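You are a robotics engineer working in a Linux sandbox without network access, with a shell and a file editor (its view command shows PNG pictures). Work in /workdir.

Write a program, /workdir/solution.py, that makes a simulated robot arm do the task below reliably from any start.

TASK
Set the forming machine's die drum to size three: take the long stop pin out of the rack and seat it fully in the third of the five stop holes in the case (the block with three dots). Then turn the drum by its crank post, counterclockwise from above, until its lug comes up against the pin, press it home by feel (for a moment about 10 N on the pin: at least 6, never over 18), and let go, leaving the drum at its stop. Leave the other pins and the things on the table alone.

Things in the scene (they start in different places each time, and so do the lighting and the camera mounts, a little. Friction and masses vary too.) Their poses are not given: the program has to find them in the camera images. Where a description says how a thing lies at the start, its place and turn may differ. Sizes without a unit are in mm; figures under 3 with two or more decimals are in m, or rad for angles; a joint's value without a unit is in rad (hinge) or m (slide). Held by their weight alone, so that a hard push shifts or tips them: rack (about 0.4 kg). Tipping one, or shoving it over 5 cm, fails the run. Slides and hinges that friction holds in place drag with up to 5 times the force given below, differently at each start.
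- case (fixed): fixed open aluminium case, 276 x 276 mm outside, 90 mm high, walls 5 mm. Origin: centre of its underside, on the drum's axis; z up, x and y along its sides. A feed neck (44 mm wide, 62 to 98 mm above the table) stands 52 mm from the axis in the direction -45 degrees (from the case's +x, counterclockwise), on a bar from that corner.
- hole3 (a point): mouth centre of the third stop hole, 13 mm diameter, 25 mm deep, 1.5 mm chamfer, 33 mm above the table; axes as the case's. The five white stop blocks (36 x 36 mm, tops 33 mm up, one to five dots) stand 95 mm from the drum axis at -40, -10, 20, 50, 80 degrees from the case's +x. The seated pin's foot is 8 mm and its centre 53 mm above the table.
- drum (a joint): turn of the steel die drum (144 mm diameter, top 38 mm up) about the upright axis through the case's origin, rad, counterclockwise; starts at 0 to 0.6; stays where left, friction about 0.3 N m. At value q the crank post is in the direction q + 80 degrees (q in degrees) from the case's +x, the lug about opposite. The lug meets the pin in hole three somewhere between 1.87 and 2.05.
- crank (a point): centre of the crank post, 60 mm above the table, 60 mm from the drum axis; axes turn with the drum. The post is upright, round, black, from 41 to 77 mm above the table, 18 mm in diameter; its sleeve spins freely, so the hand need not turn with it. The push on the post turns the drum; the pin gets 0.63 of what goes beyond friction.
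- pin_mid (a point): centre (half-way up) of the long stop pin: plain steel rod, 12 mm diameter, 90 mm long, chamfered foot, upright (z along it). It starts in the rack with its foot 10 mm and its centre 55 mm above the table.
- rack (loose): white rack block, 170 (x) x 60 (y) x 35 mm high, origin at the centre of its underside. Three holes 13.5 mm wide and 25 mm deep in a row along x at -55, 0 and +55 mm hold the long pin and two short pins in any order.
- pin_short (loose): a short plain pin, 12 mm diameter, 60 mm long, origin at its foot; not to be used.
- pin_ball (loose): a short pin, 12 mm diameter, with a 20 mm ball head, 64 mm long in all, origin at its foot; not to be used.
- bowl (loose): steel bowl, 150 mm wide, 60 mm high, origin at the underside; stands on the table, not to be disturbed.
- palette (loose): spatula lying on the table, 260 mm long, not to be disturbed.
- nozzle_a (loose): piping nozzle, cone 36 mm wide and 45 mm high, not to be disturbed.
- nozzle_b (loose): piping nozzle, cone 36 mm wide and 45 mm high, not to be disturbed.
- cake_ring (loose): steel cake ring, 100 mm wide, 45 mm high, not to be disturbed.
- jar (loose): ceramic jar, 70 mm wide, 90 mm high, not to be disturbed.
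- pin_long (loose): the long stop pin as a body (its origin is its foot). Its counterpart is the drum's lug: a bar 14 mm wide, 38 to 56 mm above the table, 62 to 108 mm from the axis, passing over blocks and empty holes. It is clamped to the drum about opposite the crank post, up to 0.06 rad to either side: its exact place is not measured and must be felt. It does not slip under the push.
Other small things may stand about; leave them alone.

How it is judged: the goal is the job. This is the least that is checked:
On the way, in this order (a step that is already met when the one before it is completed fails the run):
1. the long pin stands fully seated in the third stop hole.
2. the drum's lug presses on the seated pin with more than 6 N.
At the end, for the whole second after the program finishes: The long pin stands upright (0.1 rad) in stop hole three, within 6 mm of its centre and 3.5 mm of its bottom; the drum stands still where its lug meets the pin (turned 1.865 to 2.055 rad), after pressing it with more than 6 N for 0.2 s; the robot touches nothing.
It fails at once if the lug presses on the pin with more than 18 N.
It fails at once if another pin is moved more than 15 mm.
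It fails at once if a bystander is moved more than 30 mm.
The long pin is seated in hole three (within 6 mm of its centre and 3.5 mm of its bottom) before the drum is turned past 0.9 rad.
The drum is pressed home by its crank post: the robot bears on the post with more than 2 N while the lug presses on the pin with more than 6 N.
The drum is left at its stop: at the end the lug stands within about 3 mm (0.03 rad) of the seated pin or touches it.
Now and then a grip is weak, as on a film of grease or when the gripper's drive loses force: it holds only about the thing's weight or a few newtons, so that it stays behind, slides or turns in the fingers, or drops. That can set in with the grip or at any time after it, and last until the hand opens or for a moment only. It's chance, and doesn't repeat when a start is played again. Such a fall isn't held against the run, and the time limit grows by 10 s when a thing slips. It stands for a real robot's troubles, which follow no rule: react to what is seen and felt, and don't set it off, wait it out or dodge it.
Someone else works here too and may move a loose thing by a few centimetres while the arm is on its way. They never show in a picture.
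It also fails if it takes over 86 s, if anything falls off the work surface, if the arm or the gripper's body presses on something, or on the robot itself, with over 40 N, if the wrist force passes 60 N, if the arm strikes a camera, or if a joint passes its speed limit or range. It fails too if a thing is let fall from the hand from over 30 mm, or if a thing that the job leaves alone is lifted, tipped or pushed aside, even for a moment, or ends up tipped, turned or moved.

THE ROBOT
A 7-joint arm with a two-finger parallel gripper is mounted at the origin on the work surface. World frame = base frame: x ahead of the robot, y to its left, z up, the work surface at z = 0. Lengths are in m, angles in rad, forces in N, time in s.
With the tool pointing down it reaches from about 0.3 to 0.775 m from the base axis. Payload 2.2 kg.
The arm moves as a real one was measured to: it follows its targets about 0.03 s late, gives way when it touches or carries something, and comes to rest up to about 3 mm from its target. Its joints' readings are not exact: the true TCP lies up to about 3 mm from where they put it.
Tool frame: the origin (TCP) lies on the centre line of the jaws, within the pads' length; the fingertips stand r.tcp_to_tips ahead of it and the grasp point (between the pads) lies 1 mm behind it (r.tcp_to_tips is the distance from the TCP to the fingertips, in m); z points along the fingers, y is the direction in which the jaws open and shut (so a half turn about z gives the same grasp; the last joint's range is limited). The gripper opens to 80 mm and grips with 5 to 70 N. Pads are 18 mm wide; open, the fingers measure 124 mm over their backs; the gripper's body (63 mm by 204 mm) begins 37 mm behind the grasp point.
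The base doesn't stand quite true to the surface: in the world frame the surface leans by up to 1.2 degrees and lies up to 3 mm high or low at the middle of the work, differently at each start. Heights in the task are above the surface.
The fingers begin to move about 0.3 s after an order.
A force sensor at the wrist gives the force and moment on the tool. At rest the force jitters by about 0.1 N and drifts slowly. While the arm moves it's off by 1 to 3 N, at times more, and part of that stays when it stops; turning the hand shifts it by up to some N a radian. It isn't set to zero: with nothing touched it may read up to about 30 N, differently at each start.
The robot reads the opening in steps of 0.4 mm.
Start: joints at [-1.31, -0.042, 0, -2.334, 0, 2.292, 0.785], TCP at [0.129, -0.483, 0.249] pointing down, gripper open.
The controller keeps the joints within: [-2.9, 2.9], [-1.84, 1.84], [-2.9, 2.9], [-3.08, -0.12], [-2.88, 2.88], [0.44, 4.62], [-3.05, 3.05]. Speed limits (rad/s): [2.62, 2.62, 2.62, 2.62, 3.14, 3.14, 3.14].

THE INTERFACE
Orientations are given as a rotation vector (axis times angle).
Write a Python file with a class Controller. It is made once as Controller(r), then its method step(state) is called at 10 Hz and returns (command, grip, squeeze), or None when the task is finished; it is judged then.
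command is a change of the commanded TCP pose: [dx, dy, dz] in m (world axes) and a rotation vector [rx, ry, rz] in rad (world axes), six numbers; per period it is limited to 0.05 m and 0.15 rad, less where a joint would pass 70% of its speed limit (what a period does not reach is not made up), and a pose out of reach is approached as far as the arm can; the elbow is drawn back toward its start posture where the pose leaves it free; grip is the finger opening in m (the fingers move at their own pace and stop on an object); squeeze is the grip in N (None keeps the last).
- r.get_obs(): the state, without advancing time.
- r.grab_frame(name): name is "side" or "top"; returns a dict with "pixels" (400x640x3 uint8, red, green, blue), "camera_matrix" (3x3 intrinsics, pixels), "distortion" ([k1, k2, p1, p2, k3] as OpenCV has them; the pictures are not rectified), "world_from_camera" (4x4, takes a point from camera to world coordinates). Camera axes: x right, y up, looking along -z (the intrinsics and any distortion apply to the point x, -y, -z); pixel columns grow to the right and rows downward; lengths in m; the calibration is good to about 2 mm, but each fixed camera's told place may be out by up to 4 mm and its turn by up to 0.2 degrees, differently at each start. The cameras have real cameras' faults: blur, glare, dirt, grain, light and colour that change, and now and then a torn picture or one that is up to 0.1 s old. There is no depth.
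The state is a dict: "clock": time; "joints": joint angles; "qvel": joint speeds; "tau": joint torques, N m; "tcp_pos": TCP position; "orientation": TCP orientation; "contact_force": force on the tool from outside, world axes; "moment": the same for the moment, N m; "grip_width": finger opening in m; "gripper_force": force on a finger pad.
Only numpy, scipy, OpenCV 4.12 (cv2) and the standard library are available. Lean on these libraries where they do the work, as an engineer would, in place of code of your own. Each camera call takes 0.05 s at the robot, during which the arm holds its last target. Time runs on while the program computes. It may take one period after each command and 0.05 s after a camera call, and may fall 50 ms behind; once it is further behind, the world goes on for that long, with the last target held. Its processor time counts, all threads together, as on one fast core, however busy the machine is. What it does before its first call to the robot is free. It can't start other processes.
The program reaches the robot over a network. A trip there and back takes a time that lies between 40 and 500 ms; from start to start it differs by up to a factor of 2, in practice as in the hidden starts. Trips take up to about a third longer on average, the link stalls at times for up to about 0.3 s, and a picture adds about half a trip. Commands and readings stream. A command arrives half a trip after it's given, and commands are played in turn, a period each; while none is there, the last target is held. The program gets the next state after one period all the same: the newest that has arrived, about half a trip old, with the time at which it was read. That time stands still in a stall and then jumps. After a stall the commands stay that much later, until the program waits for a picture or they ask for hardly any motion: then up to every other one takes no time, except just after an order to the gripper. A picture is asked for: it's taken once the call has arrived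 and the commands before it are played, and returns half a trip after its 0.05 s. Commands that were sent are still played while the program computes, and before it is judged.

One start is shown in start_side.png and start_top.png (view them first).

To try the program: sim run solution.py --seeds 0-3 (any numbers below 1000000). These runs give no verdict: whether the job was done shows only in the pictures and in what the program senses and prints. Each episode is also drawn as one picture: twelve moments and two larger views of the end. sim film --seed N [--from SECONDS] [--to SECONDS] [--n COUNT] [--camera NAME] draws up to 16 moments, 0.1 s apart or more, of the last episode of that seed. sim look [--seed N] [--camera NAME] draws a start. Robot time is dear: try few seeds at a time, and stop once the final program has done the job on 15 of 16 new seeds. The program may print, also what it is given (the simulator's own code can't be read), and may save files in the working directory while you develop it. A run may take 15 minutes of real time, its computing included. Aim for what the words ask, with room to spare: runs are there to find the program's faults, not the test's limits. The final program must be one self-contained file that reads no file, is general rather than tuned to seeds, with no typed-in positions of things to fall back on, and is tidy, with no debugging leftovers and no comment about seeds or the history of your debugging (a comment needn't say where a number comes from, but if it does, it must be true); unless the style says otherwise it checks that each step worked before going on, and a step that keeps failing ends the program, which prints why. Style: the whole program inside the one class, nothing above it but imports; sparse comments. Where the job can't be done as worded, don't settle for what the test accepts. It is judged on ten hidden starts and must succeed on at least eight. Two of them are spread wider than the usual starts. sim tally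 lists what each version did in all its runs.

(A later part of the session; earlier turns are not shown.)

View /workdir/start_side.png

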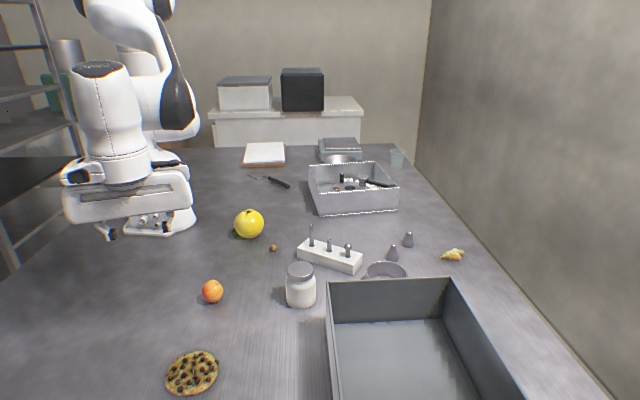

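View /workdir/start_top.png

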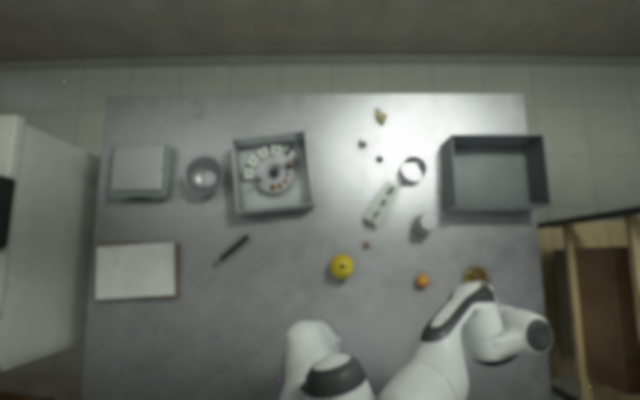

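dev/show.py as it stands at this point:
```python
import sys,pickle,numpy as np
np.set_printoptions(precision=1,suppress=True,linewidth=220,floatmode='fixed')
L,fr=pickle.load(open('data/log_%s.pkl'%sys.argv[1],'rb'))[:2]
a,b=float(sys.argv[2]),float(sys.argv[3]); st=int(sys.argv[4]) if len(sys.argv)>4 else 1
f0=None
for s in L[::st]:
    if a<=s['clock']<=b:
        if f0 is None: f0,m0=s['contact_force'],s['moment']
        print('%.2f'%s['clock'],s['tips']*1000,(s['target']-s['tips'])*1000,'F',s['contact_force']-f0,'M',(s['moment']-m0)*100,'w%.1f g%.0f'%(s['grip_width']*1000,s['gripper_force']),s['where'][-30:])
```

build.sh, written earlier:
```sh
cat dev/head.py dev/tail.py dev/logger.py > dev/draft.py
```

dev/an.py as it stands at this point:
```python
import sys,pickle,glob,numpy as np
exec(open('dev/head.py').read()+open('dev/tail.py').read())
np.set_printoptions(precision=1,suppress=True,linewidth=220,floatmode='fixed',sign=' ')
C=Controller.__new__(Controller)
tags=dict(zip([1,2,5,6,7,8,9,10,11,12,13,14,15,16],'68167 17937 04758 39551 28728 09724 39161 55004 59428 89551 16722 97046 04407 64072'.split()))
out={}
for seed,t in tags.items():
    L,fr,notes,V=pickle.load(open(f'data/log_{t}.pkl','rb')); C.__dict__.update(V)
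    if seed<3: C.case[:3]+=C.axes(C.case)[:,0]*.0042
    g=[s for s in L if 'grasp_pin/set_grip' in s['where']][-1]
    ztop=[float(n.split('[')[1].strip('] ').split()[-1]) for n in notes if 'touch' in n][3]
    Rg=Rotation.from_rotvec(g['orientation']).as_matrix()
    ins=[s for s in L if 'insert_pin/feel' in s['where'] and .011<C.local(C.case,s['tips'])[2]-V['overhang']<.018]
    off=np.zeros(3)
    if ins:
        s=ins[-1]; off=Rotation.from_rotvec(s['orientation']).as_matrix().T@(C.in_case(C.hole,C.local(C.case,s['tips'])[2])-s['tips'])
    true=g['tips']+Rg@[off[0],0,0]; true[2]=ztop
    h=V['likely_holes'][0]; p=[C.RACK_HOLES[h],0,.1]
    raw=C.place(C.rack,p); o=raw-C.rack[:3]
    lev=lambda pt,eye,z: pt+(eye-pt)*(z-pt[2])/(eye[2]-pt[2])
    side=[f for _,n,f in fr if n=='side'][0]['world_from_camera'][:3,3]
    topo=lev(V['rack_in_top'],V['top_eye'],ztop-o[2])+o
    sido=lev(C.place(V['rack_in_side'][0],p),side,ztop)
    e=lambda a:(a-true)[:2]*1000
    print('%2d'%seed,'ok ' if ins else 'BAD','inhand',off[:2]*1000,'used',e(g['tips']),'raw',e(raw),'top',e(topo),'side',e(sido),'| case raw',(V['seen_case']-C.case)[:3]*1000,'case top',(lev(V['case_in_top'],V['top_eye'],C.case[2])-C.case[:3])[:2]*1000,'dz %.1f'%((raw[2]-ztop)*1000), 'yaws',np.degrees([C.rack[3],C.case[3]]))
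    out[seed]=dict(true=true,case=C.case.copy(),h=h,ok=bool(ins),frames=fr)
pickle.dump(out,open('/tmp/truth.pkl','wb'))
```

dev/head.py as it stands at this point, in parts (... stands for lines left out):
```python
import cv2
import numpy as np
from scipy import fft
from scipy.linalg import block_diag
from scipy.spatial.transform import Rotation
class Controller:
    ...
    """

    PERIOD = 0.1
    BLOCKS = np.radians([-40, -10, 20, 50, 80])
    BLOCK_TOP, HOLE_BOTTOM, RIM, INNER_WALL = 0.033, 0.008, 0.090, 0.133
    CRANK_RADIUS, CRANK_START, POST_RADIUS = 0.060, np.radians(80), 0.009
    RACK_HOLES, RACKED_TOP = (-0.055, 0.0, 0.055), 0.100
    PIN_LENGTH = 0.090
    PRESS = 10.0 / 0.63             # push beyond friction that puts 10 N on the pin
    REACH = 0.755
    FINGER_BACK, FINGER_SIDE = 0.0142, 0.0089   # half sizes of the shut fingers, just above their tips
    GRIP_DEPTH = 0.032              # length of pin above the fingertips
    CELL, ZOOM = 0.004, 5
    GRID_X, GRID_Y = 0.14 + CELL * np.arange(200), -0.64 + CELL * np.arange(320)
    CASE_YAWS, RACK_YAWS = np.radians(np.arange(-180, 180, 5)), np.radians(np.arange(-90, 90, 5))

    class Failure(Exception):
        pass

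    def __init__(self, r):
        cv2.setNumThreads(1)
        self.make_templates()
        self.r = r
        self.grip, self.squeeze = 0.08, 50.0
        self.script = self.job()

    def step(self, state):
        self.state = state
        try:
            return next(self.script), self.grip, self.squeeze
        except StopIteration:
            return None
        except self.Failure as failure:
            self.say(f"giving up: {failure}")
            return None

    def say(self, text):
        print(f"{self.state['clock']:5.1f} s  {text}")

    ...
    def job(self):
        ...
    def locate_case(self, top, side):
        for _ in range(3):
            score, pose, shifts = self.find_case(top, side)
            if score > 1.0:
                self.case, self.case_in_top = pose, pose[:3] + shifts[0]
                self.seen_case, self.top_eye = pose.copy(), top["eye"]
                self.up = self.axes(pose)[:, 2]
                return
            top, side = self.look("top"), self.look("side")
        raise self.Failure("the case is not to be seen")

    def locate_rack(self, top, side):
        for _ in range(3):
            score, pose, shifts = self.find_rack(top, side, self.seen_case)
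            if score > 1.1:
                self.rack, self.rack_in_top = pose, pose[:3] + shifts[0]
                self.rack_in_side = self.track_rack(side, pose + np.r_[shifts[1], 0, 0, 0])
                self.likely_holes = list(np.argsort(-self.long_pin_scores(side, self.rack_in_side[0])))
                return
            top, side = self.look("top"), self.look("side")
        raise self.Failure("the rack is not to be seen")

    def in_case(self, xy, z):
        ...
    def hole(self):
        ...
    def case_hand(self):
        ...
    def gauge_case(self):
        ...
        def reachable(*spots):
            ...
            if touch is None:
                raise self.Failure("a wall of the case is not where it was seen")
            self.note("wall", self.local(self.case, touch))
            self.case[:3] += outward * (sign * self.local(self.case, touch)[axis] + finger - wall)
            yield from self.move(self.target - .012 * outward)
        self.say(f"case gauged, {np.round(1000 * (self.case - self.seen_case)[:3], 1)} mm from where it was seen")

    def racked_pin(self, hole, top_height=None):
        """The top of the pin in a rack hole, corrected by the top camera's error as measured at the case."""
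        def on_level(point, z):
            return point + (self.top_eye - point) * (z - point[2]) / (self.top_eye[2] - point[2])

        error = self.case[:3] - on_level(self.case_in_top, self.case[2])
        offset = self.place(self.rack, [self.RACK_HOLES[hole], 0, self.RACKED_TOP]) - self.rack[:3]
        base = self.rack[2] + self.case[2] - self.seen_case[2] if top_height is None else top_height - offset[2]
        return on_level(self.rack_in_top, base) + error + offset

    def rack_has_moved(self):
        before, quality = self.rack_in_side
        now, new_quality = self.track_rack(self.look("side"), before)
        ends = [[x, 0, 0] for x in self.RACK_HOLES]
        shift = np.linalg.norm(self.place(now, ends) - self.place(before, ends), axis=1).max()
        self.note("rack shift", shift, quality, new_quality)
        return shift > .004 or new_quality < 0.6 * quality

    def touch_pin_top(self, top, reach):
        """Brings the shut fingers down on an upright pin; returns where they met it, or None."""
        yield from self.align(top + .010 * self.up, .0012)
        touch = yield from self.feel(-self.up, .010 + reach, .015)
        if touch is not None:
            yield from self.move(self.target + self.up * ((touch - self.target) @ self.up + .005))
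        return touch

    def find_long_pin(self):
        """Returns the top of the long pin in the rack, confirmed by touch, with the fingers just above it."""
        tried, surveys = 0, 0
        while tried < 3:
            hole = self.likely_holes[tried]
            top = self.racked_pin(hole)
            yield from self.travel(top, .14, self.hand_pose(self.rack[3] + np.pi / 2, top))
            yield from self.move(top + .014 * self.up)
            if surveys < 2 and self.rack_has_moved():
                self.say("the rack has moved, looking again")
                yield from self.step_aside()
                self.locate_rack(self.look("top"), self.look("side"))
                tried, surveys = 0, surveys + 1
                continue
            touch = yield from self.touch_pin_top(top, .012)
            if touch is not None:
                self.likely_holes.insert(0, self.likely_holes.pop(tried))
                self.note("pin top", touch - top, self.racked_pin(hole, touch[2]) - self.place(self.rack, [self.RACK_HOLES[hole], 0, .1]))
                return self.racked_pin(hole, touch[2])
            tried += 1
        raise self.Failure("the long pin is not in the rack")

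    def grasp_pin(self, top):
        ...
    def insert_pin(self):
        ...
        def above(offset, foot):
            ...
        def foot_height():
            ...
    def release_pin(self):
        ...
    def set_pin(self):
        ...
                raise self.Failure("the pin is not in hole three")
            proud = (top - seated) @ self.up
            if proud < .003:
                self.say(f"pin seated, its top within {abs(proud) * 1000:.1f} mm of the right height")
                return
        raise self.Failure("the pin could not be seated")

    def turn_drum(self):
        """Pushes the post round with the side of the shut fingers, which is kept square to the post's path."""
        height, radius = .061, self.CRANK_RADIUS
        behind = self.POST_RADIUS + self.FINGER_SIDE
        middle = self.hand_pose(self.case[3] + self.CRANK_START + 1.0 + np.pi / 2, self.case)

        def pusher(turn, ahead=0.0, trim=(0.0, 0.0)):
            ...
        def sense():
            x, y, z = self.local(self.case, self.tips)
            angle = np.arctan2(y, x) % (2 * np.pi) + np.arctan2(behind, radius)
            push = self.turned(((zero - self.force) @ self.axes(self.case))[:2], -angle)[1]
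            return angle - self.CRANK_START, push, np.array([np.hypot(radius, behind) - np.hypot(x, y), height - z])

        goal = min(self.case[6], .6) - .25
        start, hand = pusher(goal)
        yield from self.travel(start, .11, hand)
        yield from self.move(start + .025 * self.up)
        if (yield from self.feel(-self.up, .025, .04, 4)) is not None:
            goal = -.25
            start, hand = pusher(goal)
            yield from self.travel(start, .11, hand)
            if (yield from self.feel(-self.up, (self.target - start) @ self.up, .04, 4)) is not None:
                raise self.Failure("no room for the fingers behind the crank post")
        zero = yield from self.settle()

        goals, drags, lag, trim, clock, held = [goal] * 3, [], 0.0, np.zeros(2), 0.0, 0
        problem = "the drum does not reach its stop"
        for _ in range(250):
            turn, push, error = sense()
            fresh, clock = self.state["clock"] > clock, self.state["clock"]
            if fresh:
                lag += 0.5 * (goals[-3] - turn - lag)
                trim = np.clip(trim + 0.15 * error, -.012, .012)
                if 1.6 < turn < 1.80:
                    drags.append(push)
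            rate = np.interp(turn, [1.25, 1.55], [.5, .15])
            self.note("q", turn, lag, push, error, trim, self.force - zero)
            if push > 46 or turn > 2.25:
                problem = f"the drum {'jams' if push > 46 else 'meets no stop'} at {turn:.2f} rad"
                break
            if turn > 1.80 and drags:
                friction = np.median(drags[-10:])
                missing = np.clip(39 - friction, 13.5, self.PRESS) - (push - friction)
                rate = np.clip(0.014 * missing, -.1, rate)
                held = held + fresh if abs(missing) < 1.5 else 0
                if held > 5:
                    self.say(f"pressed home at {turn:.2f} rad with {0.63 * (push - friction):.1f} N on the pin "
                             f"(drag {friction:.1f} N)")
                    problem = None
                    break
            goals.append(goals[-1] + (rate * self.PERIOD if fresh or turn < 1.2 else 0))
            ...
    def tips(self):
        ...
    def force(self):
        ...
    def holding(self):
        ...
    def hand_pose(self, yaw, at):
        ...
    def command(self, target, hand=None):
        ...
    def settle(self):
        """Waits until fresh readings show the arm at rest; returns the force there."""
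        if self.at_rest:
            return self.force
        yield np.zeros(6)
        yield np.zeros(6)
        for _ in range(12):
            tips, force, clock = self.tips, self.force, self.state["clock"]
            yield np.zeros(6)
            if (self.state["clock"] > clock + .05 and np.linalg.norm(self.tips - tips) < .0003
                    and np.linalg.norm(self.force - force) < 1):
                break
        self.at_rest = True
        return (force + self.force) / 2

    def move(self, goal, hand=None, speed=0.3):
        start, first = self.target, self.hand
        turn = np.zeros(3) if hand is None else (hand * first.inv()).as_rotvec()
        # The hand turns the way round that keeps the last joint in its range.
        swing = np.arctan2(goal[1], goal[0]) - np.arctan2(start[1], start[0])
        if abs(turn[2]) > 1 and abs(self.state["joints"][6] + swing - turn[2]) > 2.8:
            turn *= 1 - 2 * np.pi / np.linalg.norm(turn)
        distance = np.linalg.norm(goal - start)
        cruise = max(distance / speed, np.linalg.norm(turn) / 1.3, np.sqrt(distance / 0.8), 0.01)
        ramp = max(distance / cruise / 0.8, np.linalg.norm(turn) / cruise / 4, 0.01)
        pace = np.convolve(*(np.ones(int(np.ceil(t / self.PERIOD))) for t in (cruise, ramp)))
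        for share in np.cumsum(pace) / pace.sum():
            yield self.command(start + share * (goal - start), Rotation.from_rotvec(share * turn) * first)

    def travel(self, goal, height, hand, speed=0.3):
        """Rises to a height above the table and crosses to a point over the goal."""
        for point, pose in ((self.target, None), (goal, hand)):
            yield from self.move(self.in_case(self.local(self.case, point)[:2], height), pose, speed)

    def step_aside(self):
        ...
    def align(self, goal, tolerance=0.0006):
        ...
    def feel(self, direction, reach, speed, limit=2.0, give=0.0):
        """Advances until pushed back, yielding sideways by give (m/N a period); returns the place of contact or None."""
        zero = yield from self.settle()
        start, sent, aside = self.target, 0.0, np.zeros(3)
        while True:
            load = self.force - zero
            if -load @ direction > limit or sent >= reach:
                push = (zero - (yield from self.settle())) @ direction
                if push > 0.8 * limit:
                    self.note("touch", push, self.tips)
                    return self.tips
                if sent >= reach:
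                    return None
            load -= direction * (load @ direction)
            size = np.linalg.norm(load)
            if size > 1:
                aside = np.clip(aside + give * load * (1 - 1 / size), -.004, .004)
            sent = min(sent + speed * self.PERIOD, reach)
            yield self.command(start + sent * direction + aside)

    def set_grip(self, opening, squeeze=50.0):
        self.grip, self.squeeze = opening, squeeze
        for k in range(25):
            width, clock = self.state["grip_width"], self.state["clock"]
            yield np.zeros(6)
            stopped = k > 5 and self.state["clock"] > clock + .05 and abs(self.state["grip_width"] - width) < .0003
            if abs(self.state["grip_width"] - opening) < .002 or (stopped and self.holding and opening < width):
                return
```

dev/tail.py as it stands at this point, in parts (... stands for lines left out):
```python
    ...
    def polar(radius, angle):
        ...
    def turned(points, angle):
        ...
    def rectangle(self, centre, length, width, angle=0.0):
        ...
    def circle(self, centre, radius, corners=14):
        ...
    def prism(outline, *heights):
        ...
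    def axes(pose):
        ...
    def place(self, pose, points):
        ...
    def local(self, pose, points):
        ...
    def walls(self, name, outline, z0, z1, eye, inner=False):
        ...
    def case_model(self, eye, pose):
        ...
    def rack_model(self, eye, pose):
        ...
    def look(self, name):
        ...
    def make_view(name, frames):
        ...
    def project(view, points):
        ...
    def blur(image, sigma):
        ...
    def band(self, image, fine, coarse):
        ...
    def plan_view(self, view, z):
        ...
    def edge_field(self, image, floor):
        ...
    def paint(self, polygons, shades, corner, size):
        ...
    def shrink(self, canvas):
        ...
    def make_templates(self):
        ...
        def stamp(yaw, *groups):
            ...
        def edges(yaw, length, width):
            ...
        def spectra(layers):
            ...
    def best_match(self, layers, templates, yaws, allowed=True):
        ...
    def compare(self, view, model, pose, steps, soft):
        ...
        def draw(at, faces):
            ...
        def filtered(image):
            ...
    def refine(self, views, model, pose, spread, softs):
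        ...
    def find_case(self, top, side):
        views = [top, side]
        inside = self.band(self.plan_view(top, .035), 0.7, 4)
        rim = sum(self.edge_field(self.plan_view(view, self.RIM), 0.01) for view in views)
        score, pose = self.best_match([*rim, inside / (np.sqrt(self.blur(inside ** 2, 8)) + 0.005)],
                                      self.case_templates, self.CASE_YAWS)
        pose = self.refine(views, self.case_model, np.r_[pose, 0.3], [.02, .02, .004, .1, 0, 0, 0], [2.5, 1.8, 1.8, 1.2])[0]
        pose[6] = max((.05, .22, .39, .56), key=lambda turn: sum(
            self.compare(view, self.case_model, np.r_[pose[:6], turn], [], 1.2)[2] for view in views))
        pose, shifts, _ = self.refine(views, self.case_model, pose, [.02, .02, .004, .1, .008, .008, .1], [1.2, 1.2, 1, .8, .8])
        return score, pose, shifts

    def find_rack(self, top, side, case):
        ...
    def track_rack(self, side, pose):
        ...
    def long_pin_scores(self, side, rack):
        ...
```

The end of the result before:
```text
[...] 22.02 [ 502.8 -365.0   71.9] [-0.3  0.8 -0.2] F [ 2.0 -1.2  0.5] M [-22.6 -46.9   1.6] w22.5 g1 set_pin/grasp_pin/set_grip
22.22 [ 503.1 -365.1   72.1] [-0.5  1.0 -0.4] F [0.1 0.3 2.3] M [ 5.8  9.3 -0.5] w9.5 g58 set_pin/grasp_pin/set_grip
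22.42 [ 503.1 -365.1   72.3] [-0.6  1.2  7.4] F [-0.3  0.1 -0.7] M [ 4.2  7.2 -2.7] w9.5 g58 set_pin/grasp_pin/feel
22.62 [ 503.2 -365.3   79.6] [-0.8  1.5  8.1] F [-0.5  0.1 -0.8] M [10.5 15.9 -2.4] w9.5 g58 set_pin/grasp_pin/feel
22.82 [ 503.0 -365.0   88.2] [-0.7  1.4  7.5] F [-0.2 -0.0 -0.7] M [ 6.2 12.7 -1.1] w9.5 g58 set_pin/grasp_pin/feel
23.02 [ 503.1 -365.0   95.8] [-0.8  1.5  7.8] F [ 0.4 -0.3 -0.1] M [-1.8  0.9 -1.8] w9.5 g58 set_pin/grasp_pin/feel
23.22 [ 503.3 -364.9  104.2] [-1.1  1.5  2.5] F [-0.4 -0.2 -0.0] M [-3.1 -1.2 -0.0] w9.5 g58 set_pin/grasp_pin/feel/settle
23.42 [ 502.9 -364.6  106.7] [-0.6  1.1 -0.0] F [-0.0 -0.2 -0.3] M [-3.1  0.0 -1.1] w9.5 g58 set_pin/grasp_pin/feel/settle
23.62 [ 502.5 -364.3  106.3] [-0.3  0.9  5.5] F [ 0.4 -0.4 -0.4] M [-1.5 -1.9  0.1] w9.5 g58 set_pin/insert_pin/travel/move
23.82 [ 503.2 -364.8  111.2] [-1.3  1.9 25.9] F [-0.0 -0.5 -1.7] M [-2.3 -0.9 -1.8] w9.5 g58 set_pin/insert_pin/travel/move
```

```bash
cd /workdir; for s in 12 15; do sim film --seed $s --from 15 --to 24 --n 4 --camera side; done; python3 -c "
import cv2,glob
for f in sorted(glob.glob('pics/part*')): print(f,cv2.imread(f).shape)"; python3 dev/show.py 04407 20 23 1
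```

```text
picture: /workdir/pics/part_1_12.png
picture: /workdir/pics/part_2_15.png
pics/part_0_12.png (900, 1200, 3)
pics/part_1_12.png (900, 1200, 3)
pics/part_2_15.png (900, 1200, 3)
20.02 [ 597.1 -221.6   99.6] [-1.3  1.8 -0.7] F [0.0 0.0 0.0] M [0.0 0.0 0.0] w34.0 g0 set_pin/grasp_pin/align/settle
20.12 [ 596.6 -221.4   99.2] [-0.9  1.6 -0.3] F [-0.3  0.1  0.2] M [-0.7  0.0 -0.1] w34.0 g0 set_pin/grasp_pin/align/settle
20.23 [ 596.1 -221.2   98.7] [-0.3  1.4  0.2] F [-0.5  0.3 -0.3] M [1.4 1.7 0.6] w34.0 g0 set_pin/grasp_pin/align/settle
20.33 [ 596.2 -221.2   98.7] [-0.5  1.5 -3.8] F [-0.2  0.1  0.3] M [-0.4  0.6  1.1] w34.0 g0 set_pin/grasp_pin/feel
20.43 [ 596.1 -221.2   98.7] [-0.5  1.5 -7.8] F [-0.2  0.1  0.0] M [ 0.4 -1.9 -0.6] w34.0 g0 set_pin/grasp_pin/feel
20.52 [ 595.6 -221.0   97.2] [ -0.1   1.3 -10.3] F [-0.3  0.3  1.1] M [ 0.6  2.4 -1.1] w34.0 g0 set_pin/grasp_pin/feel
20.62 [ 595.3 -220.9   92.3] [ 0.2  1.2 -9.4] F [-0.0  0.2  0.5] M [ 0.1  1.0 -0.2] w34.0 g0 set_pin/grasp_pin/feel
20.73 [ 595.1 -220.8   86.5] [ 0.3  1.2 -7.5] F [-0.6  0.2 -0.2] M [0.2 0.9 1.9] w34.0 g0 set_pin/grasp_pin/feel
20.82 [ 595.0 -220.8   83.2] [ 0.3  1.1 -8.3] F [0.2 0.2 0.2] M [1.7 0.2 0.2] w34.0 g0 set_pin/grasp_pin/feel
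20.93 [ 594.8 -220.7   79.6] [ 0.5  1.1 -8.7] F [-0.2  0.1  0.5] M [1.4 0.9 0.9] w34.0 g0 set_pin/grasp_pin/feel
21.03 [ 594.6 -220.6   75.4] [ 0.7  1.0 -8.5] F [0.2 0.4 0.4] M [-0.3  2.1 -0.4] w34.0 g0 set_pin/grasp_pin/feel
21.13 [ 594.4 -220.5   71.0] [ 0.7  1.0 -8.1] F [-0.5 -0.3 -0.4] M [1.3 1.2 1.3] w34.0 g0 set_pin/grasp_pin/feel
21.23 [ 594.4 -220.5   67.1] [ 0.7  1.0 -5.2] F [-0.1 -0.1 -0.3] M [0.7 2.8 0.5] w34.0 g0 set_pin/grasp_pin/feel
21.33 [ 594.4 -220.5   63.4] [ 0.8  1.0 -1.5] F [-0.4 -0.3  0.2] M [1.6 2.2 1.4] w34.0 g0 set_pin/grasp_pin/feel/settle
21.43 [ 594.5 -220.6   61.5] [0.6 1.0 0.4] F [-0.3  0.3 -0.4] M [-0.1  1.6  1.1] w34.0 g0 set_pin/grasp_pin/feel/settle
21.53 [ 595.1 -220.8   61.9] [0.1 1.2 0.0] F [ 0.1  0.1 -0.0] M [-0.3  1.1  1.2] w34.0 g0 set_pin/grasp_pin/feel/settle
21.62 [ 595.3 -220.9   62.1] [-0.2  1.3 -0.2] F [-0.1 -0.1  0.2] M [ 0.8  1.3 -2.0] w34.0 g0 set_pin/grasp_pin/feel/settle
21.73 [ 595.3 -220.9   62.1] [-0.2  1.3 -0.2] F [-0.2  0.2 -0.1] M [ 1.2  0.8 -0.0] w34.0 g0 set_pin/grasp_pin/set_grip
21.82 [ 595.3 -220.9   62.1] [-0.2  1.3 -0.2] F [-0.1 -0.1  0.3] M [0.2 3.2 0.2] w34.0 g0 set_pin/grasp_pin/set_grip
21.93 [ 595.3 -220.9   62.1] [-0.2  1.3 -0.2] F [-0.1  0.2  0.0] M [ 0.5  0.3 -0.0] w34.0 g0 set_pin/grasp_pin/set_grip
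22.02 [ 595.3 -220.9   62.1] [-0.2  1.3 -0.2] F [-0.5  0.1  0.2] M [ 1.7  2.6 -0.8] w34.0 g0 set_pin/grasp_pin/set_grip
22.13 [ 595.3 -220.9   62.1] [-0.2  1.3 -0.2] F [-0.3  0.0  0.1] M [0.4 0.2 1.1] w32.8 g0 set_pin/grasp_pin/set_grip
22.23 [ 595.3 -220.9   62.1] [-0.2  1.3 -0.2] F [-0.1  0.1  0.0] M [0.2 0.8 0.4] w25.7 g0 set_pin/grasp_pin/set_grip
22.32 [ 595.3 -220.9   62.1] [-0.2  1.3 -0.2] F [ 0.4  0.4 -0.0] M [ 7.9 -7.8  2.7] w15.8 g0 set_pin/grasp_pin/set_grip
22.43 [ 595.6 -220.6   62.2] [-0.5  1.0 -0.3] F [-0.8 -0.0  1.4] M [-11.3  24.8  -0.5] w10.3 g57 set_pin/grasp_pin/set_grip
22.53 [ 595.5 -220.8   62.2] [-0.3  1.2  3.8] F [-0.5  0.2  1.3] M [-7.0 11.9 -0.5] w10.3 g57 set_pin/grasp_pin/feel
22.62 [ 595.5 -220.8   62.2] [-0.2  1.2  7.7] F [-0.6  0.0  0.6] M [-5.9 12.8  0.2] w10.3 g57 set_pin/grasp_pin/feel
22.73 [ 595.7 -220.8   63.6] [-0.3  1.2 10.4] F [-0.9 -0.3 -2.2] M [-5.6 16.5  0.4] w10.3 g57 set_pin/grasp_pin/feel
22.83 [ 595.9 -221.0   68.2] [-0.5  1.3  9.7] F [-1.1  0.1 -1.3] M [-8.3 28.9  0.3] w10.3 g57 set_pin/grasp_pin/feel
22.93 [ 596.0 -221.1   73.2] [-0.5  1.4  8.7] F [-1.2 -0.4 -0.7] M [-9.4 29.9  0.9] w10.3 g57 set_pin/grasp_pin/feel
```

```bash
cd /workdir; python3 -c "
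import cv2
r=[]
for f in ['pics/part_1_12.png','pics/part_2_15.png']:
  a=cv2.imread(f); r.append(a)
cv2.imwrite('/tmp/z.png',cv2.vconcat([x[:600] for x in r]))"
```

View /tmp/z.png

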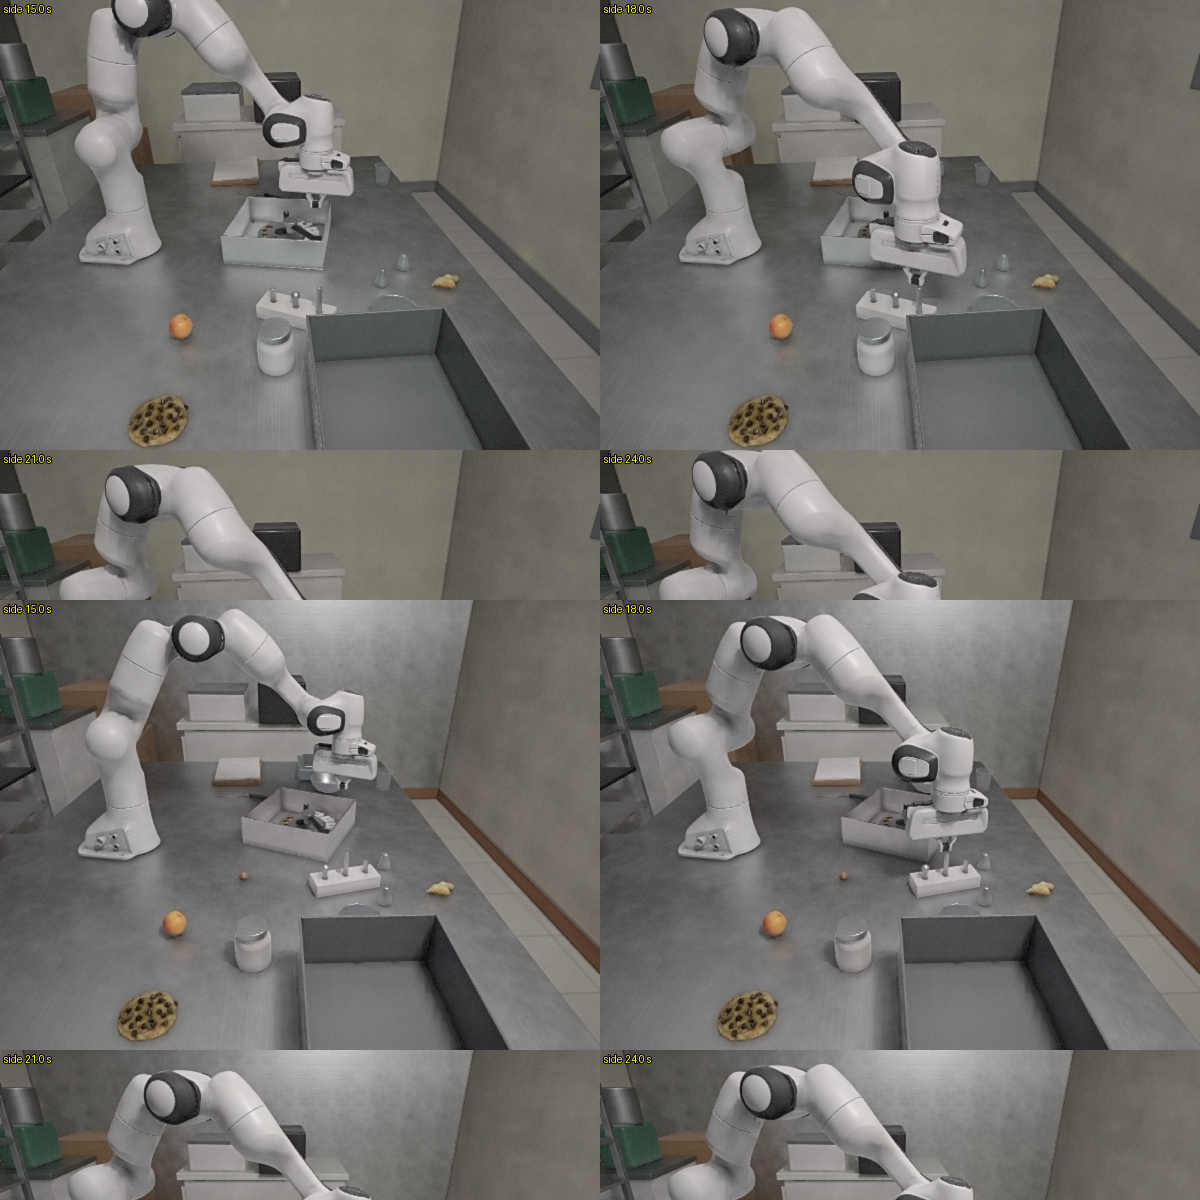

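```bash
cd /workdir; cat > dev/hv.py <<'E'
import sys,pickle,glob,numpy as np
exec(open('dev/head.py').read()+open('dev/tail.py').read())
C=Controller.__new__(Controller); ims=[]
for t in sys.argv[1:]:
    L,fr,notes,V=pickle.load(open(f'data/log_{t}.pkl','rb')); C.__dict__.update(V)
    k=fr[8][0]; v=C.make_view('side',[f for _,n,f in fr[6:9]]); s=L[k+1]
    pin=C.place(C.rack,[[C.RACK_HOLES[V['likely_holes'][0]],0,z] for z in (.035,.1)])
    R=Rotation.from_rotvec(s['orientation']).as_matrix()
    P=C.project(v,np.vstack([pin,s['tips'],s['tips']-R[:,2]*.046]))
    c=np.round(P[1]).astype(int)-[35,35]; Z=8
    im=np.exp(v['image'][c[1]:c[1]+70,c[0]:c[0]+70]); im=cv2.normalize(im,None,0,255,cv2.NORM_MINMAX).astype(np.uint8)
    im=cv2.cvtColor(cv2.resize(im,None,fx=Z,fy=Z,interpolation=cv2.INTER_CUBIC),cv2.COLOR_GRAY2BGR)
    for p,col in zip(P,[(0,0,255)]*2+[(0,255,0)]*2): cv2.circle(im,tuple(((p-c+.5)*Z).astype(int).tolist()),4,col,-1)
    ims.append(im); print(t,s['tips'],pin[1],np.degrees(s['joints']).round(), V['likely_holes'])
cv2.imwrite('/tmp/z.png',cv2.vconcat([cv2.hconcat(ims[i:i+3]) for i in range(0,len(ims),3)]))
E
python3 dev/hv.py 89551 04407 64072 09724 55004 39551
```

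View /tmp/z.png

```text
89551 [ 0.50284555 -0.36556945  0.11511449] [ 0.50261384 -0.36758039  0.10317819] [ -28.   28.   -8. -112.    5.  141.  -59.] [np.int64(2), np.int64(0), np.int64(1)]
04407 [ 0.59667798 -0.22143531  0.10703311] [ 0.59905192 -0.22476297  0.093783  ] [ -20.   31.    0. -107.   -0.  137.  -80.] [np.int64(1), np.int64(0), np.int64(2)]
64072 [ 0.63712652 -0.14609004  0.11680165] [ 0.63658327 -0.1531664   0.10416274] [ -11.   33.   -2. -104.    0.  136.  -78.] [np.int64(1), np.int64(0), np.int64(2)]
09724 [ 0.48184849 -0.23484028  0.11410772] [ 0.48342649 -0.23908282  0.10108092] [ -18.   17.   -8. -130.    2.  147.  -74.] [np.int64(1), np.int64(0), np.int64(2)]
55004 [ 0.42170778 -0.27093115  0.1135751 ] [ 0.42027772 -0.27551252  0.1051417 ] [ -12.   14.  -20. -136.    9.  147.   79.] [np.int64(1), np.int64(0), np.int64(2)]
39551 [ 0.44402201 -0.34951996  0.11697976] [ 0.44335032 -0.3513644   0.10578852] [ -29.   21.   -9. -124.    4.  144.  -71.] [np.int64(0), np.int64(1), np.int64(2)]
```

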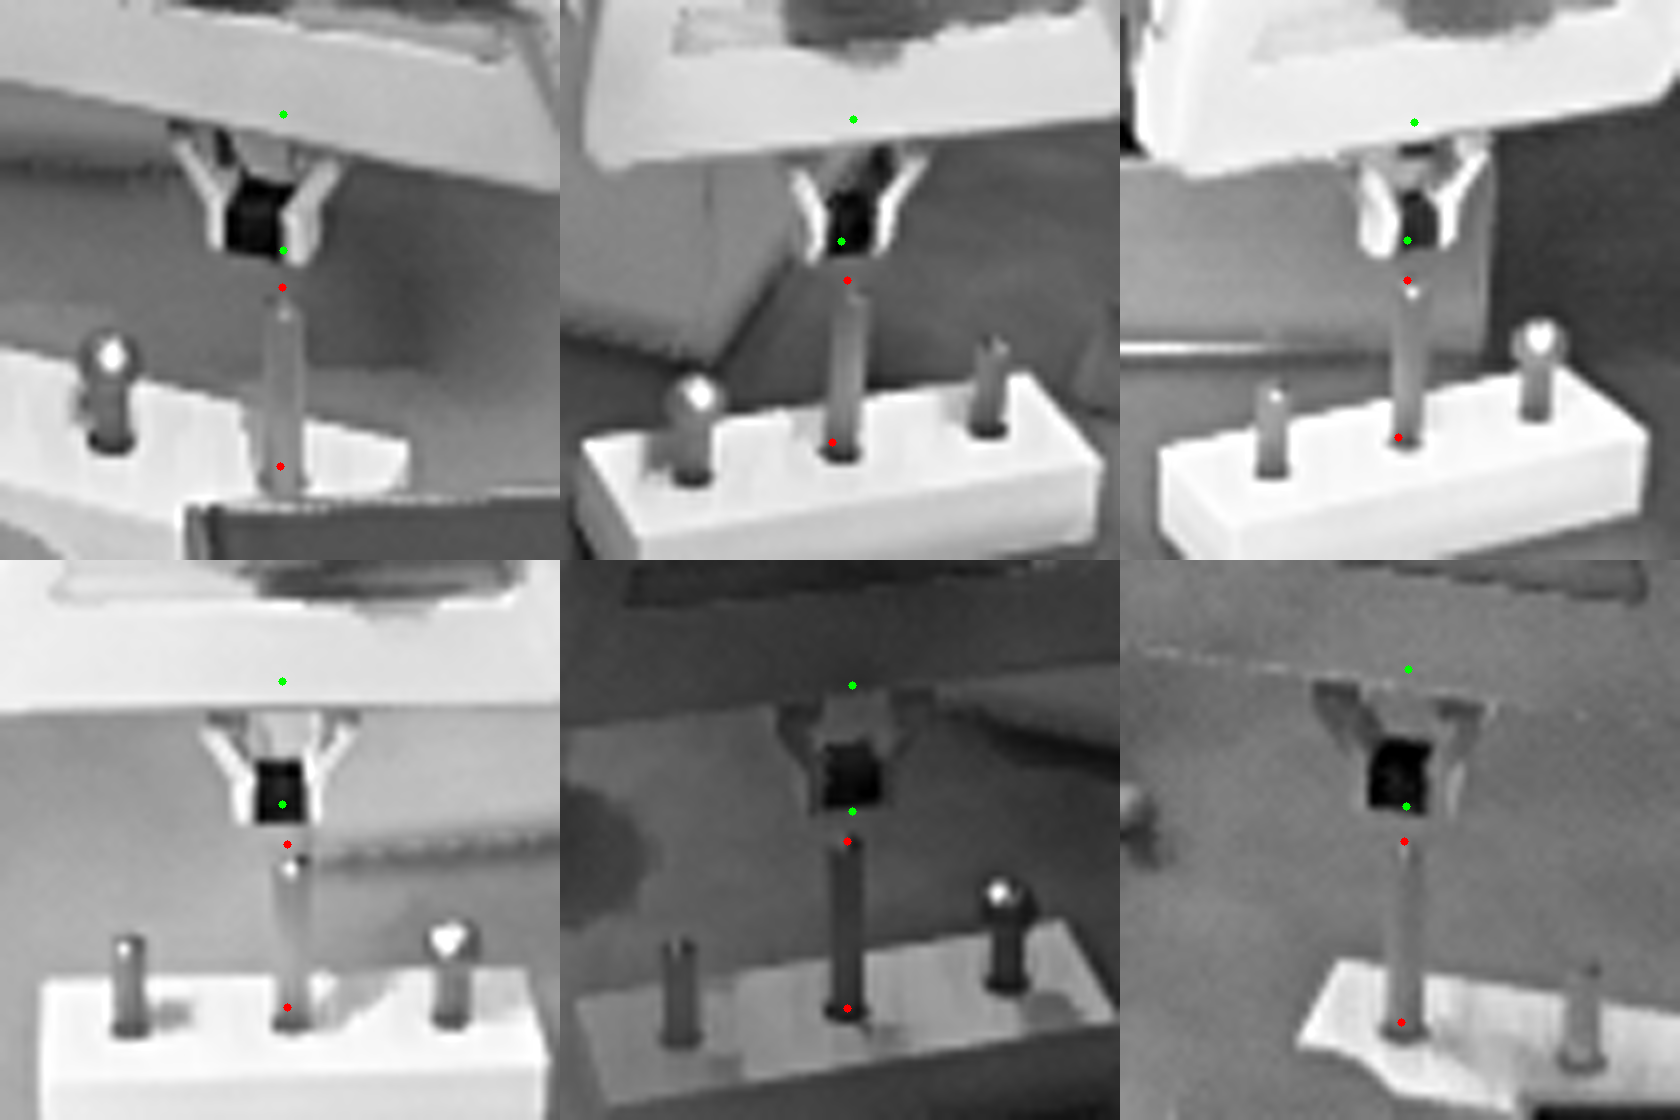

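```bash
cd /workdir; python3 - <<'E'
s=open('dev/head.py').read()
def rep(a,b,n=1):
    global s
    assert s.count(a)>=1,a
    s=s.replace(a,b)
def between(a,b,new):
    global s
    i=s.index(a); j=s.index(b,i); s=s[:i]+new+s[j:]
rep("    PIN_LENGTH = 0.090\n","    PIN_LENGTH, PIN_RADIUS = 0.090, 0.006\n")
rep("""    class Failure(Exception):
        pass
""","""    class Failure(Exception):
        pass

    class Dropped(Exception):
        pass
""")
rep("""        self.grip, self.squeeze = 0.08, 50.0
""","""        self.grip, self.squeeze = 0.08, 50.0
        self.carrying = self.at_rest = False
        self.clock = -1.0
""")
rep("""        self.state = state
        try:
            return next(self.script), self.grip, self.squeeze
""","""        self.fresh, self.clock, self.state = state["clock"] > self.clock + 0.02, state["clock"], state
        try:
            if self.carrying and not self.holding:
                self.carrying = False
                return self.script.throw(self.Dropped()), self.grip, self.squeeze
            return next(self.script), self.grip, self.squeeze
""")
rep("{self.state['clock']:5.1f}","{self.clock:5.1f}")
rep("""            score, pose, shifts = self.find_case(top, side)
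            if score > 1.0:
                self.case, self.case_in_top = pose, pose[:3] + shifts[0]
                self.seen_case, self.top_eye = pose.copy(), top["eye"]
                self.up = self.axes(pose)[:, 2]
""","""            score, pose = self.find_case(top, side)
            if score > 1.0:
                self.case, self.seen_case, self.up = pose, pose.copy(), self.axes(pose)[:, 2]
""")
rep("self.rack, self.rack_in_top = pose, pose[:3] + shifts[0]","self.rack = pose")
between("    def racked_pin","    def rack_has_moved","")
between("    def touch_pin_top","    def turn_drum",'''    def straddle_pin(self, top):
        """From shut fingers above an upright pin, feels for it across and along the jaws.

        Returns the place of its top, with the pin between the open fingers, or None if no pin stands that high.
        """
        across, along = self.hand.apply(np.eye(3)[:2])
        level, margin, opening = top - .012 * self.up, .014, .036
        beside = self.FINGER_SIDE + self.PIN_RADIUS
        across *= np.sign(across @ (top - self.case[:3]))
        for direction in (across, -across):
            start = level - (beside + margin) * direction
            yield from self.move(start + .022 * self.up)
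            if (yield from self.brush(-self.up, .022, .04)) is None:
                break
            yield from self.move(start + .022 * self.up)
        else:
            return None
        touch = yield from self.brush(direction, 2 * margin, .012)
        if touch is None:
            return None
        level = level + direction * ((touch - level) @ direction + beside)
        yield from self.set_grip(opening)
        if (yield from self.brush(direction, (level - self.target) @ direction, .04)) is not None:
            return None
        touch = yield from self.brush(along, opening - 2 * self.PIN_RADIUS, .012)
        if touch is None:
            return None
        level = level + along * ((touch - level) @ along - opening / 2 + self.PIN_RADIUS)
        self.note("pin felt at", level + .012 * self.up - top)
        return level + .012 * self.up

    def find_pin_in_rack(self):
        tried, surveys = 0, 0
        while tried < len(self.likely_holes):
            hole = self.likely_holes[tried]
            # Part of the cameras' error at the case is also their error here.
            top = self.place(self.rack, [self.RACK_HOLES[hole], 0, self.RACKED_TOP]) + 0.6 * (self.case - self.seen_case)[:3]
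            yield from self.travel(top, .135, self.hand_pose(self.rack[3] + np.pi / 2, top), shut=True)
            yield from self.move(top + .014 * self.up)
            if not (surveys < 2 and self.rack_has_moved()):
                felt = yield from self.straddle_pin(top)
                if felt is not None:
                    self.likely_holes = [hole]
                    return felt
                if not (surveys < 2 and self.rack_has_moved()):
                    tried += 1
                    continue
            self.say("the rack has moved, looking again")
            yield from self.travel(self.home, .2, self.hand)
            self.locate_rack(self.look("top"), self.look("side"))
            tried, surveys = 0, surveys + 1
        raise self.Failure("the long pin is not in the rack")

    def grasp_pin(self, top):
        """Grips the straddled pin and draws it up; returns whether it came in a sound grip."""
        self.grip = .026
        yield from self.move(top - .012 * self.up)
        blocked = yield from self.feel(-self.up, self.GRIP_DEPTH - .012, .04, 4)
        depth = self.GRIP_DEPTH if blocked is None else (top - blocked) @ self.up - .003
        if depth < .016:
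            return False
        for tries_left in (2, 1, 0):
            zero = yield from self.align(top - depth * self.up)
            yield from self.set_grip(0.0, 70.0)
            self.note("grip", self.state["grip_width"], self.force - zero)
            if not self.holding:
                return False
            self.overhang = self.PIN_LENGTH - (top - self.tips) @ self.up
            grasp = self.target
            stuck = (yield from self.feel(self.up, .02, .03, 5)) is not None
            weak = self.state["gripper_force"] < 35
            self.note("lifted", self.state["grip_width"], self.force - zero, self.state["gripper_force"])
            if not (stuck or (weak and tries_left)):
                return self.holding
            self.say("the pin sticks, gripping again" if stuck else "the grip is weak, gripping again")
            yield from self.feel(-self.up, (self.target - grasp) @ self.up, .03, 5)
            yield from self.set_grip(.026)
        return False

    def insert_pin(self):
        """Carries the pin to hole three and works it in, allowing for its having slid down in the fingers."""
        def above(offset, foot):
            return self.in_case(self.hole + offset, foot + self.overhang)

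        def foot_height():
            return self.local(self.case, self.tips)[2] - self.overhang

        clear = self.RIM + self.GRIP_DEPTH
        yield from self.travel(above(0, clear), clear + self.overhang, self.case_hand)
        yield from self.move(above(0, self.BLOCK_TOP + self.GRIP_DEPTH + .004))
        touch = yield from self.feel(-self.up, self.GRIP_DEPTH - .004, .04, 3)
        hover = foot_height() + (0 if touch is None else .004)
        # A pin turns in the fingers across the jaws, which is along the case's y, so the search starts that way.
        offsets = .0035 * np.array([(0, 0), (0, 1), (0, -1), (0, -2), (0, 2), (1, .5), (1, -.5), (-1, -.5), (-1, .5),
                                    (0, 3), (0, -3)])
        first_stop = last = None
        for offset in offsets:
            if last is not None:
                hover = foot_height() + .004
                yield from self.move(above(last, hover))
                zero = yield from self.settle()
                yield from self.move(above(offset, hover))
                way = (offset - last) / np.linalg.norm(offset - last)
                if (zero - (yield from self.settle())) @ self.axes(self.case)[:, :2] @ way > 2:
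                    yield from self.move(above(last, hover - .004))
                    return
            yield from self.align(above(offset, hover))
            yield from self.feel(-self.up, hover - self.HOLE_BOTTOM + .004, .02, 5, give=.0003)
            self.note("probe", offset, self.local(self.case, self.tips - self.overhang * self.up) - [*self.hole, 0])
            first_stop = foot_height() if first_stop is None else first_stop
            if foot_height() < max(self.HOLE_BOTTOM + .007, first_stop - .018):
                return
            last = offset
        raise self.Failure("the pin does not find hole three")

    def press_pin_top(self):
        """Brings the shut fingers down on hole three; returns how far a pin stands proud of its seat, or None."""
        seated = self.in_case(self.hole, self.HOLE_BOTTOM + self.PIN_LENGTH)
        yield from self.move(self.target + self.up * ((seated - self.target) @ self.up + .034))
        self.grip = 0.0
        yield from self.move(seated + .034 * self.up)
        yield from self.set_grip(0.0)
        touch = yield from self.feel(-self.up, .026, .04, 3)
        if touch is None:
            touch = yield from self.feel(-self.up, .016, .015, 3)
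        return None if touch is None else (touch - seated) @ self.up

    def set_pin(self):
        top = None
        for _ in range(4):
            top = top if top is not None else (yield from self.find_pin_in_rack())
            if not (yield from self.grasp_pin(top)):
                self.say("the pin did not come with the hand")
                yield from self.set_grip(.026)
                top = None
                continue
            top = None
            try:
                self.carrying = True
                yield from self.insert_pin()
                self.carrying = False
                self.grip = .028
                yield self.command(self.tips)
                yield from self.set_grip(.028)
            except self.Dropped:
                self.say("the pin slipped out of the fingers")
                if np.linalg.norm(self.local(self.case, self.tips)[:2] - self.hole) > .02:
                    continue
            proud = yield from self.press_pin_top()
            if proud is None:
                raise self.Failure("the pin has fallen over in the case, where the hand cannot stand it up")
            if proud < .003:
                self.say(f"pin seated, its top within {abs(proud) * 1000:.1f} mm of the right height")
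                return
            self.say(f"the pin stands {proud * 1000:.0f} mm proud, taking it again")
            yield from self.move(self.target + .014 * self.up)
            top = yield from self.straddle_pin(self.in_case(self.hole, self.HOLE_BOTTOM + self.PIN_LENGTH + proud))
            if top is None:
                raise self.Failure("the pin is lost at hole three")
        raise self.Failure("the pin could not be seated")

''')
rep("goals, drags, lag, trim, clock, held = [goal] * 3, [], 0.0, np.zeros(2), 0.0, 0","goals, drags, lag, trim, held = [goal] * 3, [], 0.0, np.zeros(2), 0")
rep("""            fresh, clock = self.state["clock"] > clock, self.state["clock"]
            if fresh:""","            if self.fresh:")
rep("held + fresh","held + self.fresh"); rep("if fresh or turn","if self.fresh or turn")
rep("""            tips, force, clock = self.tips, self.force, self.state["clock"]
            yield np.zeros(6)
            if (self.state["clock"] > clock + .05 and np.linalg.norm(self.tips - tips) < .0003
                    and np.linalg.norm(self.force - force) < 1):
""","""            tips, force = self.tips, self.force
            yield np.zeros(6)
            if self.fresh and np.linalg.norm(self.tips - tips) < .0003 and np.linalg.norm(self.force - force) < 1:
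""")
rep("""        cruise = max(distance / speed, np.linalg.norm(turn) / 1.3, np.sqrt(distance / 0.8), 0.01)
        ramp = max(distance / cruise / 0.8,""","""        acceleration = 0.5 if self.carrying else 0.8
        cruise = max(distance / speed, np.linalg.norm(turn) / 1.3, np.sqrt(distance / acceleration), 0.01)
        ramp = max(distance / cruise / acceleration,""")
between("    def travel","    def align",'''    def travel(self, goal, height, hand, shut=False):
        """Rises to a height above the table and crosses to a point over the goal."""
        yield from self.move(self.in_case(self.local(self.case, self.target)[:2], height))
        if shut:
            self.grip = 0.0
        yield from self.move(self.in_case(self.local(self.case, goal)[:2], height), hand)

''')
rep("""            sent = min(sent + speed * self.PERIOD, reach)
            yield self.command(start + sent * direction + aside)
""","""            sent = min(sent + speed * self.PERIOD * self.fresh, reach)
            yield self.command(start + sent * direction + aside)

    def brush(self, direction, reach, speed):
        """Advances until a finger feels the lightest touch and draws back; returns the place of touch or None."""
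        start, sent, free, waited = self.target, 0.0, self.tips, 0
        while waited < 3:
            if self.state["gripper_force"] > .005:
                touch = (free + self.tips) / 2
                yield self.command(self.target + direction * ((touch - self.target) @ direction - .003))
                return touch
            free, waited = self.tips, waited + (sent >= reach and self.fresh)
            sent = min(sent + speed * self.PERIOD * self.fresh, reach)
            yield self.command(start + sent * direction)
        return None
""")
rep("""            width, clock = self.state["grip_width"], self.state["clock"]""","""            width = self.state["grip_width"]""")
rep("""k > 5 and self.state["clock"] > clock + .05 and""","k > 5 and self.fresh and")
rep("""        for k in range(25):
""","""        for k in range(25):
""")
rep("yield from self.move(start + .025 * self.up)\n        if","yield from self.move(start + .025 * self.up)\n        if")
open('dev/head.py','w').write(s)
t=open('dev/tail.py').read()
t=t.replace("""        pose, shifts, _ = self.refine(views, self.case_model, pose, [.02, .02, .004, .1, .008, .008, .1], [1.2, 1.2, 1, .8, .8])
        return score, pose, shifts
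""","""        spread = [.02, .02, .004, .1, .008, .008, .1]
        return score, self.refine(views, self.case_model, pose, spread, [1.2, 1.2, 1, .8, .8])[0]
""")
open('dev/tail.py','w').write(t)
E
sh dev/build.sh; time sim run dev/draft.py --seeds 12,15,16,17 | grep -v -e ' wall ' -e drawn -e printed
```

```text
seed 12: ran (61.85 s, 0.57 s of it while the program computed)
  peaks (forces smoothed over 0.04 s; joint_speed as a share of its limit): {'wrist_N': 13.76, 'joint_speed': 0.36}
     13.3 s  case gauged, [ 2.6  1.1 -1.7] mm from where it was seen
        16.2 rack shift 0.0001 0.3513 0.3496
        18.3 pin top [ 0.0005 -0.0009  0.0023] [-0.0004  0.0033  0.0006]
        22.0 grip 0.0099 [-0.228   0.2149  1.8128]
        23.3 lifted 0.0099 [ 0.219   0.0028 -0.8312]
        29.3 probe [0. 0.] [-0.0001  0.0001  0.0322]
        31.9 probe [0.     0.0035] [0.0008 0.004  0.0319]
        34.7 probe [ 0.     -0.0035] [-0.0001 -0.0038  0.0321]
        36.9 probe [ 0.    -0.007] [-0.0003 -0.0065  0.032 ]
        39.4 probe [0.    0.007] [0.0002 0.0074 0.0318]
        42.1 probe [0.0035 0.0018] [0.0038 0.002  0.0323]
        44.4 probe [ 0.0035 -0.0018] [ 0.0033 -0.0014  0.0321]
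        46.7 probe [-0.0035 -0.0018] [-0.0032 -0.0017  0.0321]
        49.5 probe [-0.0035  0.0018] [-0.0032  0.0022  0.0322]
        52.3 probe [-0.0035  0.0052] [-0.0032  0.0058  0.032 ]
        55.0 probe [0.0035 0.0052] [0.0038 0.0053 0.032 ]
        57.9 probe [ 0.0035 -0.0052] [ 0.0035 -0.0055  0.0319]
        60.4 probe [-0.0035 -0.0052] [-0.0035 -0.0051  0.0321]
     60.4 s  giving up: the pin does not find hole three
    log 89551
seed 15: ran (66.08 s, 0.64 s of it while the program computed)
  peaks (forces smoothed over 0.04 s; joint_speed as a share of its limit): {'wrist_N': 11.73, 'joint_speed': 0.35}
     14.4 s  case gauged, [ 0.4  2.2 -0.7] mm from where it was seen
        16.7 rack shift 0.0001 0.518 0.506
        19.1 pin top [ 0.0009 -0.001   0.001 ] [-0.0028  0.0042  0.0003]
        23.2 grip 0.0099 [-0.3245 -0.2804  0.087 ]
        24.5 lifted 0.0099 [-0.2001 -0.1684 -1.046 ]
        30.5 probe [0. 0.] [-0.0001 -0.0001  0.0315]
        32.9 probe [0.     0.0035] [0.0001 0.0037 0.0315]
        36.2 probe [ 0.     -0.0035] [-0.0001 -0.0034  0.0313]
        38.9 probe [ 0.    -0.007] [-0.0003 -0.0069  0.0312]
        41.8 probe [0.    0.007] [-0.0002  0.0075  0.031 ]
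        44.9 probe [0.0035 0.0018] [0.0034 0.002  0.0314]
        47.6 probe [ 0.0035 -0.0018] [ 0.0033 -0.0017  0.0313]
        50.4 probe [-0.0035 -0.0018] [-0.003  -0.0018  0.0312]
        53.5 probe [-0.0035  0.0018] [-0.0032  0.0023  0.0313]
        56.5 probe [-0.0035  0.0052] [-0.0031  0.0061  0.0311]
        59.3 probe [0.0035 0.0052] [0.0036 0.0054 0.0313]
        62.1 probe [ 0.0035 -0.0052] [ 0.0039 -0.0055  0.0312]
        64.6 probe [-0.0035 -0.0052] [-0.0033 -0.0058  0.0314]
     64.6 s  giving up: the pin does not find hole three
    log 04407
seed 16: ran (62.68 s, 0.44 s of it while the program computed)
  peaks (forces smoothed over 0.04 s; joint_speed as a share of its limit): {'wrist_N': 22.09, 'joint_speed': 0.43}
     13.8 s  case gauged, [ 2.5  8.  -1.4] mm from where it was seen
        16.2 rack shift 0.0002 0.6422 0.6449
        19.2 pin top [ 0.0004  0.0002 -0.0005] [ 0.0007  0.0083 -0.0019]
        22.6 grip 0.0107 [ 0.1506 -0.0571 -0.7346]
        23.9 lifted 0.0107 [ 0.2792  0.0046 -0.8731]
        29.9 probe [0. 0.] [-0.0002  0.0001  0.0322]
        32.8 probe [0.     0.0035] [0.0001 0.004  0.0316]
        35.5 probe [ 0.     -0.0035] [-0.0003 -0.0039  0.0324]
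        38.0 probe [ 0.    -0.007] [-0.0004 -0.0069  0.0323]
        42.5 probe [0.    0.007] [-0.0002  0.007   0.0073]
     47.0 s  pin seated, its top within 0.1 mm of the right height
     59.8 s  pressed home at 2.06 rad with 9.5 N on the pin (drag 9.1 N)
    log 64072
seed 17: ran (51.23 s, 0.49 s of it while the program computed)
  peaks (forces smoothed over 0.04 s; joint_speed as a share of its limit): {'wrist_N': 33.48, 'joint_speed': 0.39}
     12.7 s  case gauged, [ 0.8 -2.7  5.6] mm from where it was seen
        15.0 rack shift 0.0001 0.5622 0.5385
        17.7 pin top [ 0.0005 -0.001  -0.0034] [ 0.     -0.0023  0.0022]
        21.4 grip 0.0107 [-0.1339  0.037  -0.0808]
        22.7 lifted 0.0107 [ 0.2389 -0.0603 -0.787 ]
        29.8 probe [0. 0.] [-0.0002 -0.0001  0.0068]
     34.0 s  pin seated, its top within 0.8 mm of the right height
     47.7 s  pressed home at 2.04 rad with 9.2 N on the pin (drag 15.6 N)
    log 01714
4 run
  File "<stdin>", line 233
    ""","""            sent = min(sent + speed * self.PERIOD * self.fresh, reach)
        ^^^^^^^^^^^^^^^^^^^^^^^^^^^^^^^^^^^^^^^^^^^^^^^^^^^^^^^^^^^^^^^^^^^^^^^^^
SyntaxError: invalid syntax. Perhaps you forgot a comma?

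real	4m1.472s
user	0m0.041s
sys	0m0.015s
```

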